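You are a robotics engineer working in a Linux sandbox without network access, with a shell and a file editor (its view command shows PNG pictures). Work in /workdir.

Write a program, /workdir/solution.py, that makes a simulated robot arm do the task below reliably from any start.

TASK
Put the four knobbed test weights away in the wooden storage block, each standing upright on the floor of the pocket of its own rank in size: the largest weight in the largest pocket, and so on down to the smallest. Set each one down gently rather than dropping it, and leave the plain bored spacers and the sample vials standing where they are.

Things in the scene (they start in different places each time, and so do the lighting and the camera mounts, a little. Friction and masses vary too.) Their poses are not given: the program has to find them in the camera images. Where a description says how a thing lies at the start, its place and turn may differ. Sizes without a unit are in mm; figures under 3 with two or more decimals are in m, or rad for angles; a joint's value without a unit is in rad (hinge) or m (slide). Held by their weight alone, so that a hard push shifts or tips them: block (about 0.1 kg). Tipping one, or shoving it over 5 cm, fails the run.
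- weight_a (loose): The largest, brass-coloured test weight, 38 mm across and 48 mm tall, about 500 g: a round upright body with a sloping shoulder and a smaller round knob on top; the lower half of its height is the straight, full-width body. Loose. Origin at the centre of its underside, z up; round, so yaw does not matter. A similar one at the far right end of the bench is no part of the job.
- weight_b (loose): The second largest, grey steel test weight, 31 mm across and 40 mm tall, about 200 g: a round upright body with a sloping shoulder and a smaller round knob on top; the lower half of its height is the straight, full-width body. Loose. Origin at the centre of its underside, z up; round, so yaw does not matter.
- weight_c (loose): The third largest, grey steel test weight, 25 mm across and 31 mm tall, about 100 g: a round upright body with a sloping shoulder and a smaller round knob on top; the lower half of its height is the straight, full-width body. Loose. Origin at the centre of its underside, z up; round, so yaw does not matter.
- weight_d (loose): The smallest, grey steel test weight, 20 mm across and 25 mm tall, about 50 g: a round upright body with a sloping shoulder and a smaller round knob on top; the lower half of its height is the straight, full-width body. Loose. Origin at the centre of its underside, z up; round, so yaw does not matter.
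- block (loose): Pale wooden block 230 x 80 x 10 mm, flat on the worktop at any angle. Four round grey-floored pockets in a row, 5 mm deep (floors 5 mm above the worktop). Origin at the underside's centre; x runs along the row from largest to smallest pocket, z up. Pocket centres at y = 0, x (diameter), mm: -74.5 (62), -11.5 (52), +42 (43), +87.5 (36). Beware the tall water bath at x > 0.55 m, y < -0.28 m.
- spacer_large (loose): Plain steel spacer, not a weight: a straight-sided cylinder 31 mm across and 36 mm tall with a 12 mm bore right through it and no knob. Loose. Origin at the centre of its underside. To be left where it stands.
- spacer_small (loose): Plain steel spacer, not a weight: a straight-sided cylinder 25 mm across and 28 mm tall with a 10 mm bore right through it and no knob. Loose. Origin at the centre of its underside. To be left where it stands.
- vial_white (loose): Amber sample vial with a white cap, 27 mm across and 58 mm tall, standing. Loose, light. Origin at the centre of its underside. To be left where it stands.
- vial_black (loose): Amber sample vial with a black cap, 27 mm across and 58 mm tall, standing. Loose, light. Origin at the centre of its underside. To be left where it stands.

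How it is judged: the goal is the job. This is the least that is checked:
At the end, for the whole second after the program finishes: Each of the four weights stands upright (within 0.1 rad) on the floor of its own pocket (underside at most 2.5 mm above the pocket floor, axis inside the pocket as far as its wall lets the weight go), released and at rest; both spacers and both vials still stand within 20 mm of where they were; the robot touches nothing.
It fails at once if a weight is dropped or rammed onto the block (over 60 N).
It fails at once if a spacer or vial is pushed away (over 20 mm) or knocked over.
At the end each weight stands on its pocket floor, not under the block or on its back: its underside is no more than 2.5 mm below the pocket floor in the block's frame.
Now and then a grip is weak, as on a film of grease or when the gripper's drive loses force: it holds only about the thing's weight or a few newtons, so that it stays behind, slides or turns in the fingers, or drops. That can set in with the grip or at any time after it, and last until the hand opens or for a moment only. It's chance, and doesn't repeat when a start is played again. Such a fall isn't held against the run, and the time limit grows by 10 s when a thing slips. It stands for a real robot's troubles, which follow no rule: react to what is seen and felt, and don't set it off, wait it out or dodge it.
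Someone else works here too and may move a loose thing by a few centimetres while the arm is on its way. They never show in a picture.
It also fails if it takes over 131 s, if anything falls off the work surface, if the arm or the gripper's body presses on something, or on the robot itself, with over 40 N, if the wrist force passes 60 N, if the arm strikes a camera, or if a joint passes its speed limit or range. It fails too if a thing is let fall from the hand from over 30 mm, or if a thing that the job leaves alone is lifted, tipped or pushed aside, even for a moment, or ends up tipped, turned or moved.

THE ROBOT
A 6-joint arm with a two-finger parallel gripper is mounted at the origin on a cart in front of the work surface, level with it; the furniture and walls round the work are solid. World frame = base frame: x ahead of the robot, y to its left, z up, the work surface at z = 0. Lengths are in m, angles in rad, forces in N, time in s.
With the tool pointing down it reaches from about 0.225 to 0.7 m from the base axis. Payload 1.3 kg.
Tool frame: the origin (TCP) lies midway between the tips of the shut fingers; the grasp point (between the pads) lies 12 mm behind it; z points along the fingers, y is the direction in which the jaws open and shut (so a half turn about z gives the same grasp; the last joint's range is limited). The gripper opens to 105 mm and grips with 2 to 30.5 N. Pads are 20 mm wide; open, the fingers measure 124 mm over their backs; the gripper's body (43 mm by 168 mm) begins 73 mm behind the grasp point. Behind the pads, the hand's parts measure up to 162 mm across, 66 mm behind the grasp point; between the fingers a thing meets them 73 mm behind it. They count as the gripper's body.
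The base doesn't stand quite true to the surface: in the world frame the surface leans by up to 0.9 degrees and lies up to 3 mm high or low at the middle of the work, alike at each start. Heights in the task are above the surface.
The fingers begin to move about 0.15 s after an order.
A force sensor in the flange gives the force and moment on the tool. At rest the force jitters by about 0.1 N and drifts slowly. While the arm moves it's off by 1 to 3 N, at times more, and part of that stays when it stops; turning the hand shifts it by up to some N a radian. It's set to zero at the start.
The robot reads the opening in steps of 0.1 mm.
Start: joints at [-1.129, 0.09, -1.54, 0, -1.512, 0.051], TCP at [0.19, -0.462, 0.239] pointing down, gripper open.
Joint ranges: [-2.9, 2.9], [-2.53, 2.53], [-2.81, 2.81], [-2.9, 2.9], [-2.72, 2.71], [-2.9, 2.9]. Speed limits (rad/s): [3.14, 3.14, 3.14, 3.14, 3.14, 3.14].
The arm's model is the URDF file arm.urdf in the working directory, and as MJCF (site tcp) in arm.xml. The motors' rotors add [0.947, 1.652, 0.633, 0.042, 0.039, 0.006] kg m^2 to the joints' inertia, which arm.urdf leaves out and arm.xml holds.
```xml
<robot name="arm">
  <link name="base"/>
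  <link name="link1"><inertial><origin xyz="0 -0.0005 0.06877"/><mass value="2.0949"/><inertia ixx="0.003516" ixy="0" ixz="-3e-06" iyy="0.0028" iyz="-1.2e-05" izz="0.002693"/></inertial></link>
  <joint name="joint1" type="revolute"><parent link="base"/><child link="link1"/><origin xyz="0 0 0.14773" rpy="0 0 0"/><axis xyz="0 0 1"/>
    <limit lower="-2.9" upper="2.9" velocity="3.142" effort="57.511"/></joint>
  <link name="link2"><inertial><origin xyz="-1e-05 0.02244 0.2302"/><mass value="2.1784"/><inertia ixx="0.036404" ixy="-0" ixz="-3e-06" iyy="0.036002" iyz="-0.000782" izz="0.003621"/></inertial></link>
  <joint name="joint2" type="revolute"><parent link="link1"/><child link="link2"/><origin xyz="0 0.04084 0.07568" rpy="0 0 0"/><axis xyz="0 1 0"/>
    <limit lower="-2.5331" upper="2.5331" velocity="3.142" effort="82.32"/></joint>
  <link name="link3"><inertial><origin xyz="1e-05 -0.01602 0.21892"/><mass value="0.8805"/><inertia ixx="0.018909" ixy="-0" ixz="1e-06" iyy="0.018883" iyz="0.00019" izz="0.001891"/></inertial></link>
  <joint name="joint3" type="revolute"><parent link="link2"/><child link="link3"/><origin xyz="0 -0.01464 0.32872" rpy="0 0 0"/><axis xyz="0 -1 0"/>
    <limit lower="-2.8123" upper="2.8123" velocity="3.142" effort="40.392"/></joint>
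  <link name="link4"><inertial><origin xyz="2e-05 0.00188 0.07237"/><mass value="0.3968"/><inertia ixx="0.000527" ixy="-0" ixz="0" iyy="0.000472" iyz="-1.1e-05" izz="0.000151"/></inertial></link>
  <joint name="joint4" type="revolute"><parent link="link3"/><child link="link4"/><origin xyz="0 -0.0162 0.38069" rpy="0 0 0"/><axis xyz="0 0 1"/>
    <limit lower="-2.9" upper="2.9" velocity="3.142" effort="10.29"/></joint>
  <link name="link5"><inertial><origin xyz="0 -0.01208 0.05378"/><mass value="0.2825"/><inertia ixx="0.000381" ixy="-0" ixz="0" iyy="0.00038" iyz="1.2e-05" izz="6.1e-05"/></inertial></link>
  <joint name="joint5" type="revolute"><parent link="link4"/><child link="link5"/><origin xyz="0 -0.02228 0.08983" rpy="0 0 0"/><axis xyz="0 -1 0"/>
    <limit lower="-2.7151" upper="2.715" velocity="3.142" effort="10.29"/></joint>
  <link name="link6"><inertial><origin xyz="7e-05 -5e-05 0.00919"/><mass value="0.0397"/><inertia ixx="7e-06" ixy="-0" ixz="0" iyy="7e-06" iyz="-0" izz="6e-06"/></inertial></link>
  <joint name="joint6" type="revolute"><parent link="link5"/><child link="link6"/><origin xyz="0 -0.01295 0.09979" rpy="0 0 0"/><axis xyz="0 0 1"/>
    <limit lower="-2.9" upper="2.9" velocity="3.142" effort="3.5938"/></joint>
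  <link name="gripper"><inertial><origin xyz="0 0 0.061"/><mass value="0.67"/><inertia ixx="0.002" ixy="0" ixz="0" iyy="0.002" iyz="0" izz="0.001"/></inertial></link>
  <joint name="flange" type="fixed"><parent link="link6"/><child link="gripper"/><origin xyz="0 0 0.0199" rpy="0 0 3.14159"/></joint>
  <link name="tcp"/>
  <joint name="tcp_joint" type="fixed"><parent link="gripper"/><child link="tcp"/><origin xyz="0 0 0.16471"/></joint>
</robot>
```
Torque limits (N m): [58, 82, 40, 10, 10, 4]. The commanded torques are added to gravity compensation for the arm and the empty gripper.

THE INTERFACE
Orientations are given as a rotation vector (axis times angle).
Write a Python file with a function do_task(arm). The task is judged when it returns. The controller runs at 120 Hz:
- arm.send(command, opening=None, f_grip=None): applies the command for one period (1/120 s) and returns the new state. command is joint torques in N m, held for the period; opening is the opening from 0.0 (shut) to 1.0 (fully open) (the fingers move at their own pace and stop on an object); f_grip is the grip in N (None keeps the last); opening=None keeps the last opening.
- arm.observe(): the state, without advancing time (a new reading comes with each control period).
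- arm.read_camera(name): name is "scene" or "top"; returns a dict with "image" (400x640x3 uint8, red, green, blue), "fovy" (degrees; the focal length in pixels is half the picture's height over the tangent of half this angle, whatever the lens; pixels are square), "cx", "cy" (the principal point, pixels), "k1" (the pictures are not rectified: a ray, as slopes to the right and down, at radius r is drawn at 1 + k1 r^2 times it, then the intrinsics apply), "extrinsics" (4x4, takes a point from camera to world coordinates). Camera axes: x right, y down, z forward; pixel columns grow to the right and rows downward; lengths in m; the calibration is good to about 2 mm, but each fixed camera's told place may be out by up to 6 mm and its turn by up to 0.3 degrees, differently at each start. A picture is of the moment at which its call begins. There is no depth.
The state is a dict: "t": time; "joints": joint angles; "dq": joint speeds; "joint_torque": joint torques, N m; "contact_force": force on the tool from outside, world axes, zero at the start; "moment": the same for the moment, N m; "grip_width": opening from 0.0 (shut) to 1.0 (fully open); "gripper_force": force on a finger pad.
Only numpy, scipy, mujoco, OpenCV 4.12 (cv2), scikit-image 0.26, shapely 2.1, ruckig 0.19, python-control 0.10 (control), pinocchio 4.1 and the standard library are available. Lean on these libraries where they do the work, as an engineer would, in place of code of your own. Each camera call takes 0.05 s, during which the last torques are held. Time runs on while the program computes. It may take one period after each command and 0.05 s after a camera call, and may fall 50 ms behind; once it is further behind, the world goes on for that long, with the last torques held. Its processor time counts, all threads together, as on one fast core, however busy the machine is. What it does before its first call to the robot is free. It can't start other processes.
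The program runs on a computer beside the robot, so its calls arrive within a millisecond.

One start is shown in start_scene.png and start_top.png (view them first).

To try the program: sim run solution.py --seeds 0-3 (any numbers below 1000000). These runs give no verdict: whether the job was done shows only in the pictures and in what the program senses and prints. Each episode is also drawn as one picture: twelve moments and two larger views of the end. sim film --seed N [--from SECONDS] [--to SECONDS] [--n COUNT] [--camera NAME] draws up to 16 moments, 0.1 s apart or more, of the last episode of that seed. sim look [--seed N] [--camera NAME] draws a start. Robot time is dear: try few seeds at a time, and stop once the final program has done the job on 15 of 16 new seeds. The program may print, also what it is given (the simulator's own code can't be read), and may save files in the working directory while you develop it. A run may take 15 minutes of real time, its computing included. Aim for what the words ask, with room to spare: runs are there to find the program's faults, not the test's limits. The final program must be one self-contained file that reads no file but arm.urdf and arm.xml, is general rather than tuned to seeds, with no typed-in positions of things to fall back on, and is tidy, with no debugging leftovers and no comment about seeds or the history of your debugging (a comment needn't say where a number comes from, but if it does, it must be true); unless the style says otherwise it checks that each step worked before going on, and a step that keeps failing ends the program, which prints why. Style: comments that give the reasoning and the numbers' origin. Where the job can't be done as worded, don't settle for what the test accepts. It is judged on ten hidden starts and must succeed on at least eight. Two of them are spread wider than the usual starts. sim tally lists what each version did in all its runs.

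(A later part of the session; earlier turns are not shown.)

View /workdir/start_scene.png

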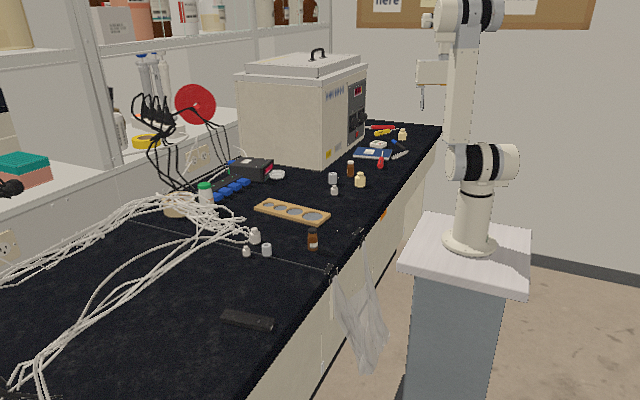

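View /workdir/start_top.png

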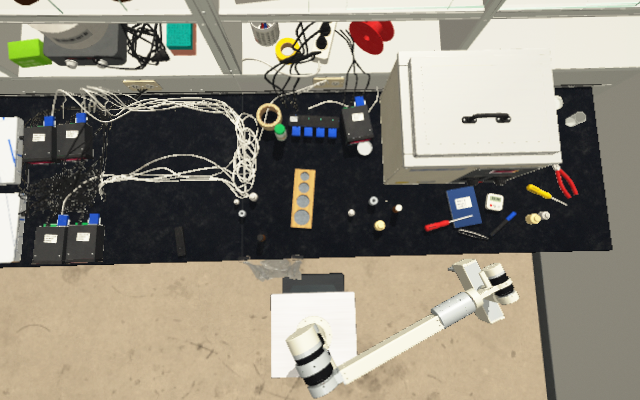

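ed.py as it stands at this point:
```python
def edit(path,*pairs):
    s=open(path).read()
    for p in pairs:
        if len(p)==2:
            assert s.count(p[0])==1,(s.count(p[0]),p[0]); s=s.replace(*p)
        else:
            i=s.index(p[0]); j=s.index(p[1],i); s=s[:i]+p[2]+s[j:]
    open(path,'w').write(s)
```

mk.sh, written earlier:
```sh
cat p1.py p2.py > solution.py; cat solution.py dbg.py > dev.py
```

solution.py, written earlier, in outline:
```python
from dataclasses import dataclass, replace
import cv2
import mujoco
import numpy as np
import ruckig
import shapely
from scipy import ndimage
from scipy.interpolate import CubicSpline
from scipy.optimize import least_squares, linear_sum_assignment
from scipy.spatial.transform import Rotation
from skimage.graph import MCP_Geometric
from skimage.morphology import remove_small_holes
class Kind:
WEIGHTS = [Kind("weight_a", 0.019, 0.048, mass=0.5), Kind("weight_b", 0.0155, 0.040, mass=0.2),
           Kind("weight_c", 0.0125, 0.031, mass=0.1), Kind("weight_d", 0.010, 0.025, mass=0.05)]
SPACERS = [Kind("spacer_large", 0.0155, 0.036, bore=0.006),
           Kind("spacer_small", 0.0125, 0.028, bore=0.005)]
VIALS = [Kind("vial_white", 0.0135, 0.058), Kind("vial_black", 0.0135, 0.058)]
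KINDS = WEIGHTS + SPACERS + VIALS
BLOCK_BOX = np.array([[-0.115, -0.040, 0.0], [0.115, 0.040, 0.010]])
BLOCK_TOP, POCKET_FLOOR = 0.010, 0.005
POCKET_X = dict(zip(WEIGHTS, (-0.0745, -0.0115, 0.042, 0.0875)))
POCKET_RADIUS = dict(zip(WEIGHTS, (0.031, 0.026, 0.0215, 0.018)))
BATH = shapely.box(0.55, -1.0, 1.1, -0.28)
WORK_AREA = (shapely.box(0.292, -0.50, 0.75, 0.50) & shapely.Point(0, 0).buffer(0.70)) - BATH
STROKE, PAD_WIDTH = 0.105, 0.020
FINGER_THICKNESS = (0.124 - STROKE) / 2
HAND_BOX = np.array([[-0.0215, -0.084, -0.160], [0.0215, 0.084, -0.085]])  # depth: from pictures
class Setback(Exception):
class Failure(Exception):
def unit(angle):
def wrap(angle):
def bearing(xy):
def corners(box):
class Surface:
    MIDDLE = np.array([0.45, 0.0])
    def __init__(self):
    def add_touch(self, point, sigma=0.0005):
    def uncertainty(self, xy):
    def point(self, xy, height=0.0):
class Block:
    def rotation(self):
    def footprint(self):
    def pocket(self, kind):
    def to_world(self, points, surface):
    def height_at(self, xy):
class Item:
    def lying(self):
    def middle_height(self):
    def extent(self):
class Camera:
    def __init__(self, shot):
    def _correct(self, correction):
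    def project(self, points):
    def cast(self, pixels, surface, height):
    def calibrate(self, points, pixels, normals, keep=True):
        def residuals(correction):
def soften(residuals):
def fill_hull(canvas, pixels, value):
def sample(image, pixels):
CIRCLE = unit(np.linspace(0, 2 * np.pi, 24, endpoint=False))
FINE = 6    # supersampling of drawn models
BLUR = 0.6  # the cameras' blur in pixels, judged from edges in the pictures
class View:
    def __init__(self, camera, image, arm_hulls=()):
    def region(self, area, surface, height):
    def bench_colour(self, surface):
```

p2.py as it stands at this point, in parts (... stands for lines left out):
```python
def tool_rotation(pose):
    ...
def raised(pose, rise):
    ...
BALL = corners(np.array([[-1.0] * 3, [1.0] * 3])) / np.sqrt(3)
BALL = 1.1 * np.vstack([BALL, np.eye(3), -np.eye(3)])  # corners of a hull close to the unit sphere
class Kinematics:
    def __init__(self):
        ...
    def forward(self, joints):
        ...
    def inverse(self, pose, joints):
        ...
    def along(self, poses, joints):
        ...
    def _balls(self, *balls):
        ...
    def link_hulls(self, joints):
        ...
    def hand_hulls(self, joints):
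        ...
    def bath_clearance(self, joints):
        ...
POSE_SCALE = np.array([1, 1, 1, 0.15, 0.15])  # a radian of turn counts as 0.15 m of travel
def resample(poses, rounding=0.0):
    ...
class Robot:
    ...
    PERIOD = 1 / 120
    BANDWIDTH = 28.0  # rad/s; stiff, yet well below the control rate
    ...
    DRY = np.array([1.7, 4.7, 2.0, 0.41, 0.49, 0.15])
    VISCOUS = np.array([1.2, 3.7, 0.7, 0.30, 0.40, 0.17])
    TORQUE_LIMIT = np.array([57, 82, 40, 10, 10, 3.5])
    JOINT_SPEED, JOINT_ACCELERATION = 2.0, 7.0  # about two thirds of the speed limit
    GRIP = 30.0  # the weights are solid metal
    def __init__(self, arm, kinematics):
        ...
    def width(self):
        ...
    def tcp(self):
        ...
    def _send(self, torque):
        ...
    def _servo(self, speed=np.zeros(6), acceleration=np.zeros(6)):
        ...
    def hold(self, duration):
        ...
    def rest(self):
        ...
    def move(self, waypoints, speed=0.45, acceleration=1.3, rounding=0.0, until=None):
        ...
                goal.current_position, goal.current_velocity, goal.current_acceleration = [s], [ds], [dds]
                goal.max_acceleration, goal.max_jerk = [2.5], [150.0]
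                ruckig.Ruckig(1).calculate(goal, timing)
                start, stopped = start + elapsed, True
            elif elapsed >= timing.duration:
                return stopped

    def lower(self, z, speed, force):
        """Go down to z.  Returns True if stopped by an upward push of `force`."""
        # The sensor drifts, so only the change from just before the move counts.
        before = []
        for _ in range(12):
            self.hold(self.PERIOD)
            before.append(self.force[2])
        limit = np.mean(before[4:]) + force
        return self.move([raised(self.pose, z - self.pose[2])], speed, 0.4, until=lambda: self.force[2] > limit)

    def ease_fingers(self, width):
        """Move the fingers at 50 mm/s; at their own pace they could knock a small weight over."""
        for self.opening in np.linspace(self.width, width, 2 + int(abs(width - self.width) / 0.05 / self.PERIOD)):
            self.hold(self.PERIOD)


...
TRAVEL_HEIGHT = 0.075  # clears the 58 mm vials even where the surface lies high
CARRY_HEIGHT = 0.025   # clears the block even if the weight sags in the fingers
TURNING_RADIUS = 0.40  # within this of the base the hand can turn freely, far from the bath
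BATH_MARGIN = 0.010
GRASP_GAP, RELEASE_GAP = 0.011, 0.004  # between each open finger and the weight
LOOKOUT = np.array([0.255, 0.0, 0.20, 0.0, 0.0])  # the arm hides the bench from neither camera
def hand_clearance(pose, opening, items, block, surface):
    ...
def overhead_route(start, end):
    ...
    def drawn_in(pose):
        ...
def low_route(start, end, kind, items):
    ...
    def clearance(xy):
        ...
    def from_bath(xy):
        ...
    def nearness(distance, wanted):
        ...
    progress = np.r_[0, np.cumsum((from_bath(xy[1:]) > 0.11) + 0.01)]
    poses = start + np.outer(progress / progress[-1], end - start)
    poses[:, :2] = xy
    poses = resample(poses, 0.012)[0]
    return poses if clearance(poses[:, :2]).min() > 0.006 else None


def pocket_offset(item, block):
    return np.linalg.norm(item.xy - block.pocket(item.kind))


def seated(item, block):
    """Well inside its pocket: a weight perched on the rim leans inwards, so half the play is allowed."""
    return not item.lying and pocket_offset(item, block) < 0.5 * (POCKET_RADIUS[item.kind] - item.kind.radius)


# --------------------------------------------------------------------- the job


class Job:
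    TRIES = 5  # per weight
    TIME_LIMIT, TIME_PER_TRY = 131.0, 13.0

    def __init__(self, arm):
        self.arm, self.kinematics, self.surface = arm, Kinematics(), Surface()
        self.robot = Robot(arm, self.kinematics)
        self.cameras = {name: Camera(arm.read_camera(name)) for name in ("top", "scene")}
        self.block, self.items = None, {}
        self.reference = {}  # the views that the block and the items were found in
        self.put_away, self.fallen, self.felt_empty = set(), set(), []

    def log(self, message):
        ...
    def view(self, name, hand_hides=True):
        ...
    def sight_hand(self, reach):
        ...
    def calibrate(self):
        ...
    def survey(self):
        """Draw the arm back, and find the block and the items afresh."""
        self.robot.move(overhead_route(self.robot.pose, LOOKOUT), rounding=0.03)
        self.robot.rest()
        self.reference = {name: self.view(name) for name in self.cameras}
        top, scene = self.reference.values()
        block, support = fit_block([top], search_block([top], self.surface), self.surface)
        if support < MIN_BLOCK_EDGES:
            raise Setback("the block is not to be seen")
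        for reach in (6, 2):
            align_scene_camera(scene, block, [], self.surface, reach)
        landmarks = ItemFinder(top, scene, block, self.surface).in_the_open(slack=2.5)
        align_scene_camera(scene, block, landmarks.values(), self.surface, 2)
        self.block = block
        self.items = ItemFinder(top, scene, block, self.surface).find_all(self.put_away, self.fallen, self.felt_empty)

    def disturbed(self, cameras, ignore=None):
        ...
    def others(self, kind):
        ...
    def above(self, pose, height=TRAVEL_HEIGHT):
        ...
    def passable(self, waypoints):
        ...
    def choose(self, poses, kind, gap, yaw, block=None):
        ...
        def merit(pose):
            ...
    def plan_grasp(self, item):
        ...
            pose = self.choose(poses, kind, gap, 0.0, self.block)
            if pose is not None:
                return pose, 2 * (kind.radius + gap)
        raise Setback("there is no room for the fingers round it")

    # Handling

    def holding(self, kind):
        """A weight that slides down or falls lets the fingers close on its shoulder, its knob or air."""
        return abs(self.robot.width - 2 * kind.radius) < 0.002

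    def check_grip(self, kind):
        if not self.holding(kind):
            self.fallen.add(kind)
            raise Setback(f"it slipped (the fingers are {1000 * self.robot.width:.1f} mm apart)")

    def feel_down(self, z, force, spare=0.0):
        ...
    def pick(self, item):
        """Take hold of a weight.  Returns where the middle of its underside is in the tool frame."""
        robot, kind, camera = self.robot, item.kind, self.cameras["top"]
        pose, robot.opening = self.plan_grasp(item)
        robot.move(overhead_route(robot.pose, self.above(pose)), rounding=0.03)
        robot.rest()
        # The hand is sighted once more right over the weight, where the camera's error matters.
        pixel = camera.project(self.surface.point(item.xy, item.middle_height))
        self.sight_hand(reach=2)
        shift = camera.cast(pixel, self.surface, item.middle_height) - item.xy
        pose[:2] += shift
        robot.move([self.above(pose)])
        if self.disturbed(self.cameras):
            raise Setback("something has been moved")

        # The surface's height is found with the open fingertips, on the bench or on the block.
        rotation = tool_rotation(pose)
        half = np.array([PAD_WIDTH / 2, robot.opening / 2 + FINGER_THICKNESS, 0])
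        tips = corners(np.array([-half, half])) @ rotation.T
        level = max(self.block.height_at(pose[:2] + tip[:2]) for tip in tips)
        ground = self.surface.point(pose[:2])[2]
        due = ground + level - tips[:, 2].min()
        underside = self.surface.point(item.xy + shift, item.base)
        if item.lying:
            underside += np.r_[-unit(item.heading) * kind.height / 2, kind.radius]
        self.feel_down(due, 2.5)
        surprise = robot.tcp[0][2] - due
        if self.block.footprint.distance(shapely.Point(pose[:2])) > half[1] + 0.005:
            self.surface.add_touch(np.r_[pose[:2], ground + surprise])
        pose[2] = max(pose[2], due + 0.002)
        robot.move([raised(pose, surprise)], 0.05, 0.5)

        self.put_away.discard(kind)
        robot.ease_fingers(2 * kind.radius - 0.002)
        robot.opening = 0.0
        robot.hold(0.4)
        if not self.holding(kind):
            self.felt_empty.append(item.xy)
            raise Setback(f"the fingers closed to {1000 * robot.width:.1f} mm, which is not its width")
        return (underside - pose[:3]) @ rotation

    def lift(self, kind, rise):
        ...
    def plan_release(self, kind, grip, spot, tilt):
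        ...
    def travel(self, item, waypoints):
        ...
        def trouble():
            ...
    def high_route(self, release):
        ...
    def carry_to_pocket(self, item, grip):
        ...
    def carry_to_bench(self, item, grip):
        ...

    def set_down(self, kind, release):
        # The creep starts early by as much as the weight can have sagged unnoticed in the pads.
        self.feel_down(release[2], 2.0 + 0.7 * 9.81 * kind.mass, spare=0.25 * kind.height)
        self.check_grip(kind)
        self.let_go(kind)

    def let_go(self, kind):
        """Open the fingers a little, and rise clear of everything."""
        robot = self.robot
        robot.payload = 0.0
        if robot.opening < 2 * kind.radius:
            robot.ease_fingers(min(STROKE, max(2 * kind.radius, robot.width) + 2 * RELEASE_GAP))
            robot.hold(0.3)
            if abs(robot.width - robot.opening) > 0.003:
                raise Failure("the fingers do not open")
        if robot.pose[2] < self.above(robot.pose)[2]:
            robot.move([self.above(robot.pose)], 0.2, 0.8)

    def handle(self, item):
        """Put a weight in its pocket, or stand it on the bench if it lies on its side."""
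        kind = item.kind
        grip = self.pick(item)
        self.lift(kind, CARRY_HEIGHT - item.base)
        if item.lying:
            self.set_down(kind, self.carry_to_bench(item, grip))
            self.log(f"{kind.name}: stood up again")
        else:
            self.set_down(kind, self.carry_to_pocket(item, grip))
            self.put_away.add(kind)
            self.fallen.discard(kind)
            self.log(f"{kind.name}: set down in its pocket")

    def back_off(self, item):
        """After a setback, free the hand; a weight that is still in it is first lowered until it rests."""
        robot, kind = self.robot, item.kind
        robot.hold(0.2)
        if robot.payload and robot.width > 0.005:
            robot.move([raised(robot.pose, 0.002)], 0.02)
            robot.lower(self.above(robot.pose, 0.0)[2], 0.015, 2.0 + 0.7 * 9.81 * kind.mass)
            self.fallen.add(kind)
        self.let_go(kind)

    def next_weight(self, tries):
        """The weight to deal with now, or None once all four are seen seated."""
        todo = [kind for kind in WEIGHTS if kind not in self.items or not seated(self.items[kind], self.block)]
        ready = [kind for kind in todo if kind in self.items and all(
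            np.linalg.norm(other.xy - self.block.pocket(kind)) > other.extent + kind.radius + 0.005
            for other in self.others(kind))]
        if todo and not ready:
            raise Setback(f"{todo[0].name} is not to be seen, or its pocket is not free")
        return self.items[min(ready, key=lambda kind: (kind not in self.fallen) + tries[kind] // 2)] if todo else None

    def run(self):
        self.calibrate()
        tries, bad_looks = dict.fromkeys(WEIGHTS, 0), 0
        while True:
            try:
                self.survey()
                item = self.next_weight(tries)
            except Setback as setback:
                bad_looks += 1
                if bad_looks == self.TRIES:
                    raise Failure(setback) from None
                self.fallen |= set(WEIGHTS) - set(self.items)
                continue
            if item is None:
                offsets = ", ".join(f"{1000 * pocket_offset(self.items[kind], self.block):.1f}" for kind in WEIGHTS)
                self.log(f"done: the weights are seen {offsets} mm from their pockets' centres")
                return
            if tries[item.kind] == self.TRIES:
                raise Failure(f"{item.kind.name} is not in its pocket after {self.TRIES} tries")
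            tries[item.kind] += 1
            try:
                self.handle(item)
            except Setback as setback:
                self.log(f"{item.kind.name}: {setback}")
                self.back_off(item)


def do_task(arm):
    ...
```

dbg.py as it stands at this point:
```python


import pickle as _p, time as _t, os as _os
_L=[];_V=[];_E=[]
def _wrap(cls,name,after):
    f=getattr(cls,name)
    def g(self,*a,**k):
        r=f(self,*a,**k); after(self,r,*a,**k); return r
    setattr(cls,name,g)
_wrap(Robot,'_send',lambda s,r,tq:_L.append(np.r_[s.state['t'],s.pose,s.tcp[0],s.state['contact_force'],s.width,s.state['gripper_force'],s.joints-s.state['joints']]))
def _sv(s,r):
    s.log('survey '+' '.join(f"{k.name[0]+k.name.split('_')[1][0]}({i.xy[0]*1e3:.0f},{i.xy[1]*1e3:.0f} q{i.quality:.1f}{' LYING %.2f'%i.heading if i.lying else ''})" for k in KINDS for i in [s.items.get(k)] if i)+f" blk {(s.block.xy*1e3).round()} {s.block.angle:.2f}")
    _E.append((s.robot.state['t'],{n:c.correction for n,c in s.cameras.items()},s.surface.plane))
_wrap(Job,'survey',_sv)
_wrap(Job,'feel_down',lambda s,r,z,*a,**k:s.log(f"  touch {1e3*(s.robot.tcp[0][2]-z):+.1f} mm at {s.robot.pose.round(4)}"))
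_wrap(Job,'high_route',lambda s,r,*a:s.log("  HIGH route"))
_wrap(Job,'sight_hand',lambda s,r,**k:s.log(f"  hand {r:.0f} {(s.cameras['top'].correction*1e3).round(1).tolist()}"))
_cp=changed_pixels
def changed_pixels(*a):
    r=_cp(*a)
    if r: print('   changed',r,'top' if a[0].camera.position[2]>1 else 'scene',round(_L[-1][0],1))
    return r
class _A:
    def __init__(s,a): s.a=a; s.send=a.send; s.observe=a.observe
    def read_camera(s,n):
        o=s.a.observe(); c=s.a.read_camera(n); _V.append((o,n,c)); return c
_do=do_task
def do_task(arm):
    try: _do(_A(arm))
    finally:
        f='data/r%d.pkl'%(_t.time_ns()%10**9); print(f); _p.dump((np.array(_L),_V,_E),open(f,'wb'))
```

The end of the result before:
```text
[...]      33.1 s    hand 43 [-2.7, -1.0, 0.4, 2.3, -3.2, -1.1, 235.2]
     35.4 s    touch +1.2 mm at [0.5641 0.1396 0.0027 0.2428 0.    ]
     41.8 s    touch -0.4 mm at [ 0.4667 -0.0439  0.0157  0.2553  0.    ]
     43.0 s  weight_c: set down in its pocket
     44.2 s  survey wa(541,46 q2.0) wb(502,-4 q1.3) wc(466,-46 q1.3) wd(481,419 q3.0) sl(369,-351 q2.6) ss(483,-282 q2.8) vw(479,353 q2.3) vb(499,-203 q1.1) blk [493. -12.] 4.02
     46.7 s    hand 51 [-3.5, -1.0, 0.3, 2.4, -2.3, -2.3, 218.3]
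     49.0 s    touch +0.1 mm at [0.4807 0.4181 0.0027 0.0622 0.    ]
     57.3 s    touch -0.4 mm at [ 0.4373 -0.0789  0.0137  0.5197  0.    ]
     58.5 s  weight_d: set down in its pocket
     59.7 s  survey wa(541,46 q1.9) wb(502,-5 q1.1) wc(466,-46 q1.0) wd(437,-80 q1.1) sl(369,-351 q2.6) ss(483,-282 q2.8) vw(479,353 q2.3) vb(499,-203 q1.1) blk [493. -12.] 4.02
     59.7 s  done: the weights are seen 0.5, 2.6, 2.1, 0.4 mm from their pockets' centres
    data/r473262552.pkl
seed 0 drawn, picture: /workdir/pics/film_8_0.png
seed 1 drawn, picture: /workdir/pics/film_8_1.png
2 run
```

```bash
cd /workdir; cat > end.py <<'E'
import pickle,sys
from solution import *
t=[]; S=Surface()
for f in sys.argv[1:]:
    L,V,E=pickle.load(open(f,'rb')); c=Camera(V[-2][2]); b=search_block([View(c,V[-2][2]['image'])],S); ims=[]
    for s,n,sh in V[-2:]:
        W=68 if n=='top' else 92; u,v=Camera(sh).project(S.point(b.xy,.015)).astype(int)-[W//2,34]
        ims.append(cv2.resize(sh['image'][v:v+68,u:u+W],None,fx=6,fy=6,interpolation=cv2.INTER_CUBIC))
    t.append(np.hstack(ims))
if len(t)%2: t.append(t[0]*0)
cv2.imwrite('v.png',np.vstack([np.hstack(t[i:i+2]) for i in range(0,len(t),2)])[...,::-1])
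E
cat > pl.py <<'E'
import pickle,sys,numpy as np,matplotlib; matplotlib.use('Agg'); import matplotlib.pyplot as pl
L=pickle.load(open(sys.argv[1],'rb'))[0]; L=L[(L[:,0]>float(sys.argv[2]))&(L[:,0]<float(sys.argv[3]))]; t=L[:,0]
f,a=pl.subplots(5,1,figsize=(17,11)); a[0].plot(t,L[:,8]); a[0].set_ylim(0,.1); a[1].plot(t,1e3*(L[:,6:9]-L[:,1:4])); a[2].plot(t,L[:,9:12]); a[3].plot(t,L[:,12]*1e3,t,L[:,13]); a[4].plot(t,L[:,14:20]); [x.grid() for x in a]; pl.tight_layout(); pl.savefig('v0.png')
E
python3 end.py data/r861459944.pkl data/r473262552.pkl; python3 pl.py data/r861459944.pkl 4 35
```

View /workdir/v.png

View /workdir/v0.png

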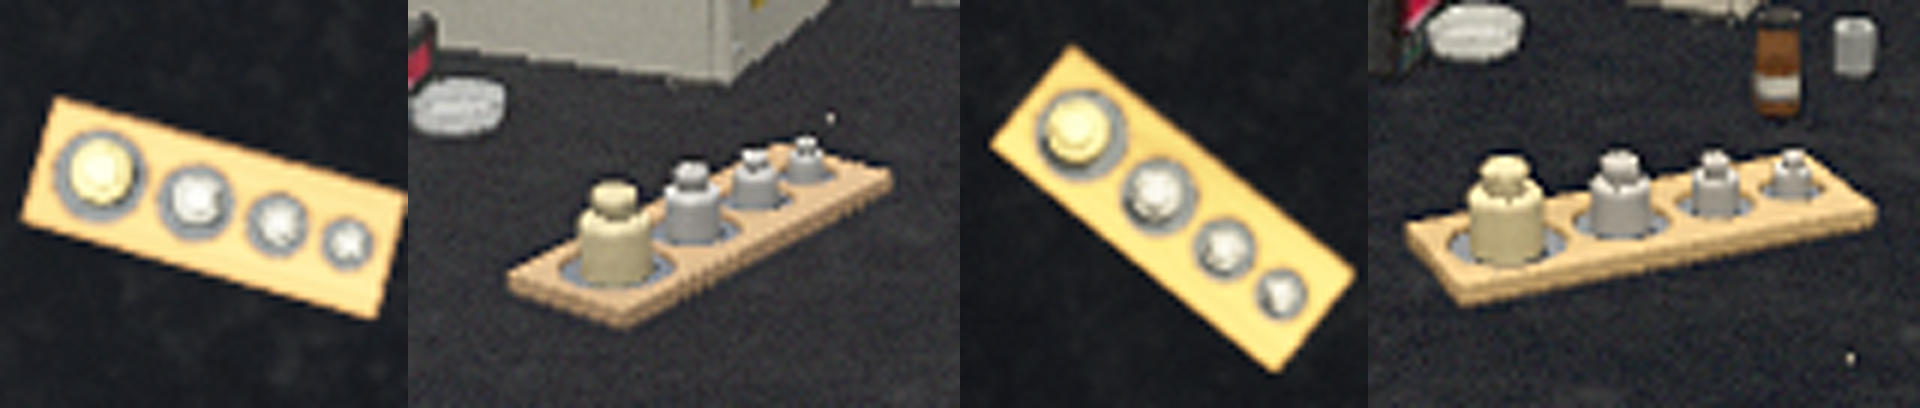

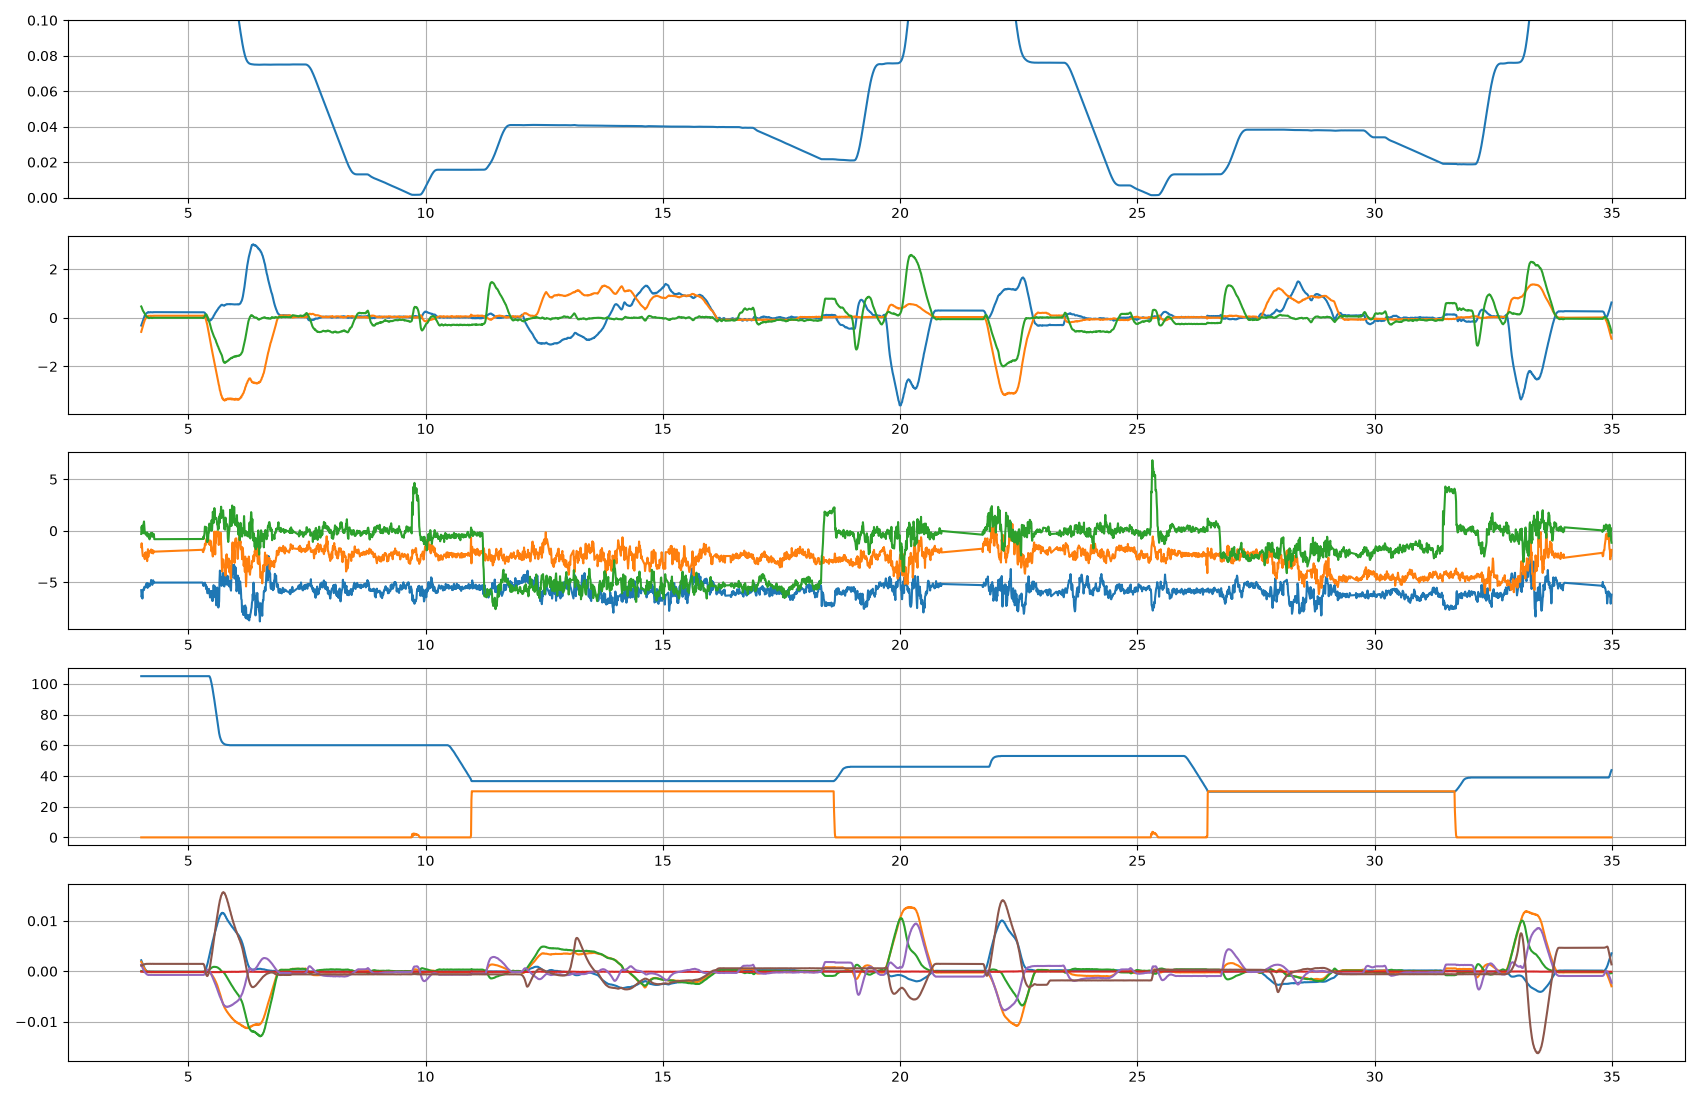

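```bash
cd /workdir; python3 - <<'E'
import pickle,numpy as np
from scipy import ndimage
for f in('data/r861459944.pkl','data/r473262552.pkl'):
    L=pickle.load(open(f,'rb'))[0]; l,n=ndimage.label(L[:,13]>25)
    print([(round(L[l==i,12][10:-3].min()*1e3,1).item(),round(L[l==i,12][10:-3].max()*1e3,1).item()) for i in range(1,n+1)])
from ed import edit
edit('p2.py',
("    def lower(self","    def ease_fingers",'''    def steady_push(self):
        """The upward force on the tool, averaged at rest."""
        readings = []
        for _ in range(12):
            self.hold(self.PERIOD)
            readings.append(self.force[2])
        return np.mean(readings[4:])

    def lower(self, z, speed, force):
        """Go down to z.  Returns True if stopped by an upward push of `force`."""
        # The sensor drifts, so only the change from just before the move counts.
        # It is also noisy in motion, so the push must still be there at rest.
        free = self.steady_push()
        while self.pose[2] > z + 0.001:
            if self.move([raised(self.pose, z - self.pose[2])], speed, 0.4, until=lambda: self.force[2] > free + force):
                if self.steady_push() > free + force / 2:
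                    return True
        return False

'''),
("def seated(","# -------",'''def seated(item, block, floor_felt):
    """Whether a weight is seen well inside its pocket.

    One perched on the rim leans inwards and so looks nearer the middle than its foot is.
    Only half the play is allowed, then, unless it was felt to land at the floor's depth.
    """
    play = POCKET_RADIUS[item.kind] - item.kind.radius
    return not item.lying and pocket_offset(item, block) < (0.75 if floor_felt else 0.5) * play


'''),
("    TIME_LIMIT, TIME_PER_TRY = 131.0, 13.0\n","    TIME_PER_TRY = 12.0\n"),
("        self.put_away, self.fallen, self.felt_empty = set(), set(), []\n","""        self.put_away = {}    # weight -> whether it was felt to land on its pocket's floor
        self.fallen = set()   # weights that may be lying on their side
        self.felt_empty = []  # places where the fingers closed on nothing
        self.held_width = 0.0
        self.deadline = 131.0
"""),
("        self.reference = {}  #","        self.reference = {}   #"),
("abs(self.robot.width - 2 * kind.radius) < 0.002","abs(self.robot.width - self.held_width) < 0.0015"),
("            self.fallen.add(kind)\n            raise Setback(f\"it","            self.fallen.add(kind)\n            self.deadline += 10.0\n            raise Setback(f\"it"),
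("self.put_away.discard(kind)","self.put_away.pop(kind, None)"),
("        if not self.holding(kind):\n            self.felt_empty","        return (underside",'''        self.held_width = robot.width
        # The pads give by about 1.3 mm, and the weights' diameters differ by 5 mm or more.
        if abs(robot.width + 0.0013 - 2 * kind.radius) > 0.0025:
            self.felt_empty.append(item.xy)
            raise Setback(f"the fingers closed to {1000 * robot.width:.1f} mm, which is not its width")
        if robot.state["gripper_force"] < robot.GRIP / 2:
            raise Setback(f"the grip is only {robot.state['gripper_force']:.1f} N")
'''),
("        # The creep starts early","\n    def let_go",'''        """Lower the weight until it rests and let go.  Returns how much higher than planned it landed."""
        # The creep starts early by as much as the weight can have sagged unnoticed in the pads.
        self.feel_down(release[2], landing_force(kind), spare=0.25 * kind.height)
        self.check_grip(kind)
        surprise = self.robot.tcp[0][2] - release[2]
        self.let_go(kind)
        return surprise
'''),
("            self.set_down(kind, self.carry_to_pocket(item, grip))\n            self.put_away.add(kind)\n",
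 "            surprise = self.set_down(kind, self.carry_to_pocket(item, grip))\n            self.put_away[kind] = surprise < (BLOCK_TOP - POCKET_FLOOR) / 2\n"),
("            robot.move([raised(robot.pose, 0.002)], 0.02)","            self.fallen.add",'''            self.held_width = robot.width
            if any(np.linalg.norm(other.xy - robot.pose[:2]) < other.extent + kind.radius + 0.015
                   for other in self.others(kind)) and robot.pose[2] > self.above(robot.pose)[2]:
                self.carry_to_bench(item, np.zeros(3))
            robot.lower(self.above(robot.pose, 0.0)[2], 0.015, landing_force(kind))
'''),
("def pocket_offset",'''def landing_force(kind):
    """The push that shows a weight has landed: 2 N above the sensor's noise, plus most of its weight."""
    return 2.0 + 0.7 * 9.81 * kind.mass


def pocket_offset'''),
("kind not in self.items or not seated(self.items[kind], self.block)]","kind not in self.items\n                or not seated(self.items[kind], self.block, self.put_away.get(kind, False))]"),
("            tries[item.kind] += 1\n","""            if self.robot.state["t"] + self.TIME_PER_TRY > self.deadline:
                raise Failure(f"there is no time left for {item.kind.name}")
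            tries[item.kind] += 1
"""),
("        self.items = ItemFinder(top, scene, block, self.surface).find_all(self.put_away, self.fallen, self.felt_empty)\n",
"""        finder = ItemFinder(top, scene, block, self.surface)
        self.items = finder.find_all(set(self.put_away), self.fallen, self.felt_empty)
"""),
("            self.fallen.discard(kind)\n","            self.fallen = self.fallen - {kind} if self.put_away[kind] else self.fallen | {kind}\n"),
)
s=open('p2.py').read().replace("holding(kind)","holding()").replace("def holding(self, kind)","def holding(self)"); open('p2.py','w').write(s)
edit('dbg.py',("tolist()}\"))","tolist()}\") if k['reach']>2 else 0)"))
E
sh mk.sh; sim run dev.py --seeds 13-15 | cut -c1-215;  sim run dev.py --seeds 18-20 | cut -c1-215
```

```text
[(36.6, 36.6), (29.8, 29.8), (23.5, 23.5), (18.4, 18.4)]
[(36.8, 36.8), (29.6, 29.6), (23.5, 23.5), (18.6, 18.6)]
seed 13: stopped at 11.22 s: the program stopped with an error, or used up its computing time (11.22 s, 0.59 s of it while the program computed)
  peaks (forces smoothed over 0.04 s; joint_speed as a share of its limit): {'wrist_N': 5.72, 'joint_speed': 0.43}; upsets: ['weight_a was moved 32 mm at 2.5 s']
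  printed:
    Traceback (most recent call last):
      File "/workdir/dev.py", line 1331, in do_task
        try: _do(_A(arm))
             ~~~^^^^^^^^^
      File "/workdir/dev.py", line 1299, in do_task
        job.run()
        ~~~~~~~^^
      File "/workdir/dev.py", line 1289, in run
        self.handle(item)
        ~~~~~~~~~~~^^^^^^
      File "/workdir/dev.py", line 1237, in handle
        surprise = self.set_down(kind, self.carry_to_pocket(item, grip))
                                       ~~~~~~~~~~~~~~~~~~~~^^^^^^^^^^^^
      File "/workdir/dev.py", line 1180, in carry_to_pocket
        if self.travel(item, route):
           ~~~~~~~~~~~^^^^^^^^^^^^^
      File "/workdir/dev.py", line 1157, in travel
        stopped = robot.move(waypoints, 0.15, 0.4, rounding=0.008, until=trouble)
      File "/workdir/dev.py", line 823, in move
        stop = not stopped and until is not None and until()
                                                     ~~~~~^^
      File "/workdir/dev.py", line 1150, in trouble
        if not self.holding(item.kind):
               ~~~~~~~~~~~~^^^^^^^^^^^
    TypeError: Job.holding() takes 1 positional argument but 2 were given
      1.6 s    hand 5 [-0.2, 0.9, -0.3, -1.4, -0.4, -0.2, 209.5]
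      3.0 s    hand 18 [-0.8, 1.3, 2.5, -1.9, -1.2, -4.2, 233.8]
      4.3 s  survey wa(418,297 q2.5) wb(560,-200 q2.6) wc(501,-342 q2.6) wd(579,319 q1.7) sl(398,-313 q2.5) ss(368,-240 q2.8) vw(364,348 q2.0) vb(375,225 q1.2) blk [489.  63.] 5.99
      9.0 s    touch +2.7 mm at [ 0.4182  0.2965  0.0023 -0.0366  0.    ]
    data/r764920382.pkl
seed 14: stopped at 12.23 s: the program stopped with an error, or used up its computing time (12.23 s, 1.03 s of it while the program computed)
  peaks (forces smoothed over 0.04 s; joint_speed as a share of its limit): {'wrist_N': 4.79, 'joint_speed': 0.5}
  printed:
    Traceback (most recent call last):
      File "/workdir/dev.py", line 1331, in do_task
        try: _do(_A(arm))
             ~~~^^^^^^^^^
      File "/workdir/dev.py", line 1299, in do_task
        job.run()
        ~~~~~~~^^
      File "/workdir/dev.py", line 1289, in run
        self.handle(item)
        ~~~~~~~~~~~^^^^^^
      File "/workdir/dev.py", line 1237, in handle
        surprise = self.set_down(kind, self.carry_to_pocket(item, grip))
                                       ~~~~~~~~~~~~~~~~~~~~^^^^^^^^^^^^
      File "/workdir/dev.py", line 1180, in carry_to_pocket
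        if self.travel(item, route):
           ~~~~~~~~~~~^^^^^^^^^^^^^
      File "/workdir/dev.py", line 1157, in travel
        stopped = robot.move(waypoints, 0.15, 0.4, rounding=0.008, until=trouble)
      File "/workdir/dev.py", line 823, in move
        stop = not stopped and until is not None and until()
                                                     ~~~~~^^
      File "/workdir/dev.py", line 1150, in trouble
        if not self.holding(item.kind):
               ~~~~~~~~~~~~^^^^^^^^^^^
    TypeError: Job.holding() takes 1 positional argument but 2 were given
      1.6 s    hand 8 [-1.8, -0.7, -0.1, 1.1, -2.8, 0.5, 20.3]
      3.0 s    hand 19 [-2.2, -0.4, -0.3, 1.0, -3.5, -3.4, 166.6]
      4.3 s  survey wa(520,414 q2.7) wb(430,-267 q2.7) wc(380,329 q2.8) wd(531,-206 q2.7) sl(341,-189 q2.5) ss(487,325 q2.6) vw(464,-355 q1.8) vb(387,226 q1.3) blk [587. 129.] 3.46
     10.1 s    touch +3.5 mm at [0.5225 0.4132 0.0029 0.0173 0.    ]
    data/r752993438.pkl
seed 15: stopped at 11.01 s: the program stopped with an error, or used up its computing time (11.01 s, 0.72 s of it while the program computed)
  peaks (forces smoothed over 0.04 s; joint_speed as a share of its limit): {'wrist_N': 6.26, 'joint_speed': 0.44}
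  printed:
    Traceback (most recent call last):
      File "/workdir/dev.py", line 1331, in do_task
        try: _do(_A(arm))
             ~~~^^^^^^^^^
      File "/workdir/dev.py", line 1299, in do_task
        job.run()
        ~~~~~~~^^
      File "/workdir/dev.py", line 1289, in run
        self.handle(item)
        ~~~~~~~~~~~^^^^^^
      File "/workdir/dev.py", line 1237, in handle
        surprise = self.set_down(kind, self.carry_to_pocket(item, grip))
                                       ~~~~~~~~~~~~~~~~~~~~^^^^^^^^^^^^
      File "/workdir/dev.py", line 1180, in carry_to_pocket
        if self.travel(item, route):
           ~~~~~~~~~~~^^^^^^^^^^^^^
      File "/workdir/dev.py", line 1157, in travel
        stopped = robot.move(waypoints, 0.15, 0.4, rounding=0.008, until=trouble)
      File "/workdir/dev.py", line 823, in move
        stop = not stopped and until is not None and until()
                                                     ~~~~~^^
      File "/workdir/dev.py", line 1150, in trouble
        if not self.holding(item.kind):
               ~~~~~~~~~~~~^^^^^^^^^^^
    TypeError: Job.holding() takes 1 positional argument but 2 were given
      1.6 s    hand 8 [-0.6, 0.1, -0.1, -0.1, -1.0, -0.2, 260.4]
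      3.0 s    hand 20 [-0.8, 0.1, 0.3, 0.1, -1.5, -3.8, 242.3]
      4.3 s  survey wa(416,179 q2.5) wb(608,310 q0.6) wc(423,-242 q2.3) wd(436,271 q2.7) sl(496,-188 q2.3) ss(362,-305 q2.2) vw(406,363 q2.2) vb(327,-228 q1.2) blk [523. 100.] 4.63
      8.8 s    touch +2.4 mm at [0.4167 0.1786 0.0021 0.0132 0.    ]
    data/r339433851.pkl
seed 13 drawn, picture: /workdir/pics/film_11_13.png
seed 14 drawn, picture: /workdir/pics/film_11_14.png
seed 15 drawn, picture: /workdir/pics/film_11_15.png
3 run
seed 18: stopped at 11.00 s: the program stopped with an error, or used up its computing time (11.0 s, 0.57 s of it while the program computed)
  peaks (forces smoothed over 0.04 s; joint_speed as a share of its limit): {'wrist_N': 4.58, 'joint_speed': 0.45}; upsets: ['weight_a was moved 35 mm at 2.3 s']
  printed:
    Traceback (most recent call last):
      File "/workdir/dev.py", line 1331, in do_task
        try: _do(_A(arm))
             ~~~^^^^^^^^^
      File "/workdir/dev.py", line 1299, in do_task
        job.run()
        ~~~~~~~^^
      File "/workdir/dev.py", line 1289, in run
        self.handle(item)
        ~~~~~~~~~~~^^^^^^
      File "/workdir/dev.py", line 1237, in handle
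        surprise = self.set_down(kind, self.carry_to_pocket(item, grip))
                                       ~~~~~~~~~~~~~~~~~~~~^^^^^^^^^^^^
      File "/workdir/dev.py", line 1180, in carry_to_pocket
        if self.travel(item, route):
           ~~~~~~~~~~~^^^^^^^^^^^^^
      File "/workdir/dev.py", line 1157, in travel
        stopped = robot.move(waypoints, 0.15, 0.4, rounding=0.008, until=trouble)
      File "/workdir/dev.py", line 823, in move
        stop = not stopped and until is not None and until()
                                                     ~~~~~^^
      File "/workdir/dev.py", line 1150, in trouble
        if not self.holding(item.kind):
               ~~~~~~~~~~~~^^^^^^^^^^^
    TypeError: Job.holding() takes 1 positional argument but 2 were given
      1.6 s    hand 8 [-1.7, 0.7, -0.3, -1.2, -2.7, 0.1, 171.6]
      3.0 s    hand 20 [-1.8, 1.0, 1.6, -1.6, -2.5, 1.4, 237.7]
      4.3 s  survey wa(482,196 q2.5) wb(350,-276 q2.7) wc(420,-174 q2.8) wd(517,-206 q2.6) sl(424,243 q2.6) ss(507,364 q2.6) vw(407,353 q2.0) vb(469,-343 q1.3) blk [643. 144.] 4.87
      8.8 s    touch +2.8 mm at [ 0.4824  0.196   0.0024 -0.0059  0.    ]
    data/r304145889.pkl
seed 19: stopped at 11.02 s: the program stopped with an error, or used up its computing time (11.02 s, 0.61 s of it while the program computed)
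  peaks (forces smoothed over 0.04 s; joint_speed as a share of its limit): {'wrist_N': 4.65, 'joint_speed': 0.44}
  printed:
    Traceback (most recent call last):
      File "/workdir/dev.py", line 1331, in do_task
        try: _do(_A(arm))
             ~~~^^^^^^^^^
      File "/workdir/dev.py", line 1299, in do_task
        job.run()
        ~~~~~~~^^
      File "/workdir/dev.py", line 1289, in run
        self.handle(item)
        ~~~~~~~~~~~^^^^^^
      File "/workdir/dev.py", line 1237, in handle
        surprise = self.set_down(kind, self.carry_to_pocket(item, grip))
                                       ~~~~~~~~~~~~~~~~~~~~^^^^^^^^^^^^
      File "/workdir/dev.py", line 1180, in carry_to_pocket
        if self.travel(item, route):
           ~~~~~~~~~~~^^^^^^^^^^^^^
      File "/workdir/dev.py", line 1157, in travel
        stopped = robot.move(waypoints, 0.15, 0.4, rounding=0.008, until=trouble)
      File "/workdir/dev.py", line 823, in move
        stop = not stopped and until is not None and until()
                                                     ~~~~~^^
      File "/workdir/dev.py", line 1150, in trouble
        if not self.holding(item.kind):
               ~~~~~~~~~~~~^^^^^^^^^^^
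    TypeError: Job.holding() takes 1 positional argument but 2 were given
      1.6 s    hand 8 [-2.2, 1.3, -0.5, -2.1, -3.5, 0.2, 159.2]
      3.0 s    hand 19 [-2.3, 1.4, -0.2, -2.1, -3.6, -0.6, 181.6]
      4.3 s  survey wa(448,216 q2.5) wb(409,-217 q2.6) wc(391,373 q2.9) wd(495,-329 q2.9) sl(511,243 q0.7) ss(320,-207 q2.9) vw(493,319 q1.5) vb(423,-326 q1.1) blk [541. -25.] 4.72
      8.8 s    touch +2.7 mm at [0.4482 0.2163 0.0023 0.0574 0.    ]
    data/r935850051.pkl
seed 20: stopped at 11.47 s: the program stopped with an error, or used up its computing time (11.47 s, 0.72 s of it while the program computed)
  peaks (forces smoothed over 0.04 s; joint_speed as a share of its limit): {'wrist_N': 6.25, 'joint_speed': 0.42}; upsets: ['weight_a was moved 26 mm at 2.5 s']
  printed:
    Traceback (most recent call last):
      File "/workdir/dev.py", line 1331, in do_task
        try: _do(_A(arm))
             ~~~^^^^^^^^^
      File "/workdir/dev.py", line 1299, in do_task
        job.run()
        ~~~~~~~^^
      File "/workdir/dev.py", line 1289, in run
        self.handle(item)
        ~~~~~~~~~~~^^^^^^
      File "/workdir/dev.py", line 1237, in handle
        surprise = self.set_down(kind, self.carry_to_pocket(item, grip))
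                                       ~~~~~~~~~~~~~~~~~~~~^^^^^^^^^^^^
      File "/workdir/dev.py", line 1180, in carry_to_pocket
        if self.travel(item, route):
           ~~~~~~~~~~~^^^^^^^^^^^^^
      File "/workdir/dev.py", line 1157, in travel
        stopped = robot.move(waypoints, 0.15, 0.4, rounding=0.008, until=trouble)
      File "/workdir/dev.py", line 823, in move
        stop = not stopped and until is not None and until()
                                                     ~~~~~^^
      File "/workdir/dev.py", line 1150, in trouble
        if not self.holding(item.kind):
               ~~~~~~~~~~~~^^^^^^^^^^^
    TypeError: Job.holding() takes 1 positional argument but 2 were given
      1.6 s    hand 8 [2.7, -0.4, 0.1, 0.7, 4.0, -0.9, 255.0]
      3.0 s    hand 17 [2.4, -0.5, -2.8, 1.1, 3.6, -3.1, 386.7]
      4.3 s  survey wa(331,347 q2.3) wb(603,238 q0.5) wc(460,189 q2.7) wd(472,-311 q2.4) sl(355,-199 q2.9) ss(398,180 q2.5) vw(420,-285 q2.3) vb(462,-243 q1.1) blk [447.   9.] 1.34
      9.3 s    touch +2.3 mm at [0.331  0.3474 0.0019 0.0235 0.    ]
    data/r377060800.pkl
seed 18 drawn, picture: /workdir/pics/film_14_18.png
seed 19 drawn, picture: /workdir/pics/film_14_19.png
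seed 20 drawn, picture: /workdir/pics/film_14_20.png
3 run
```

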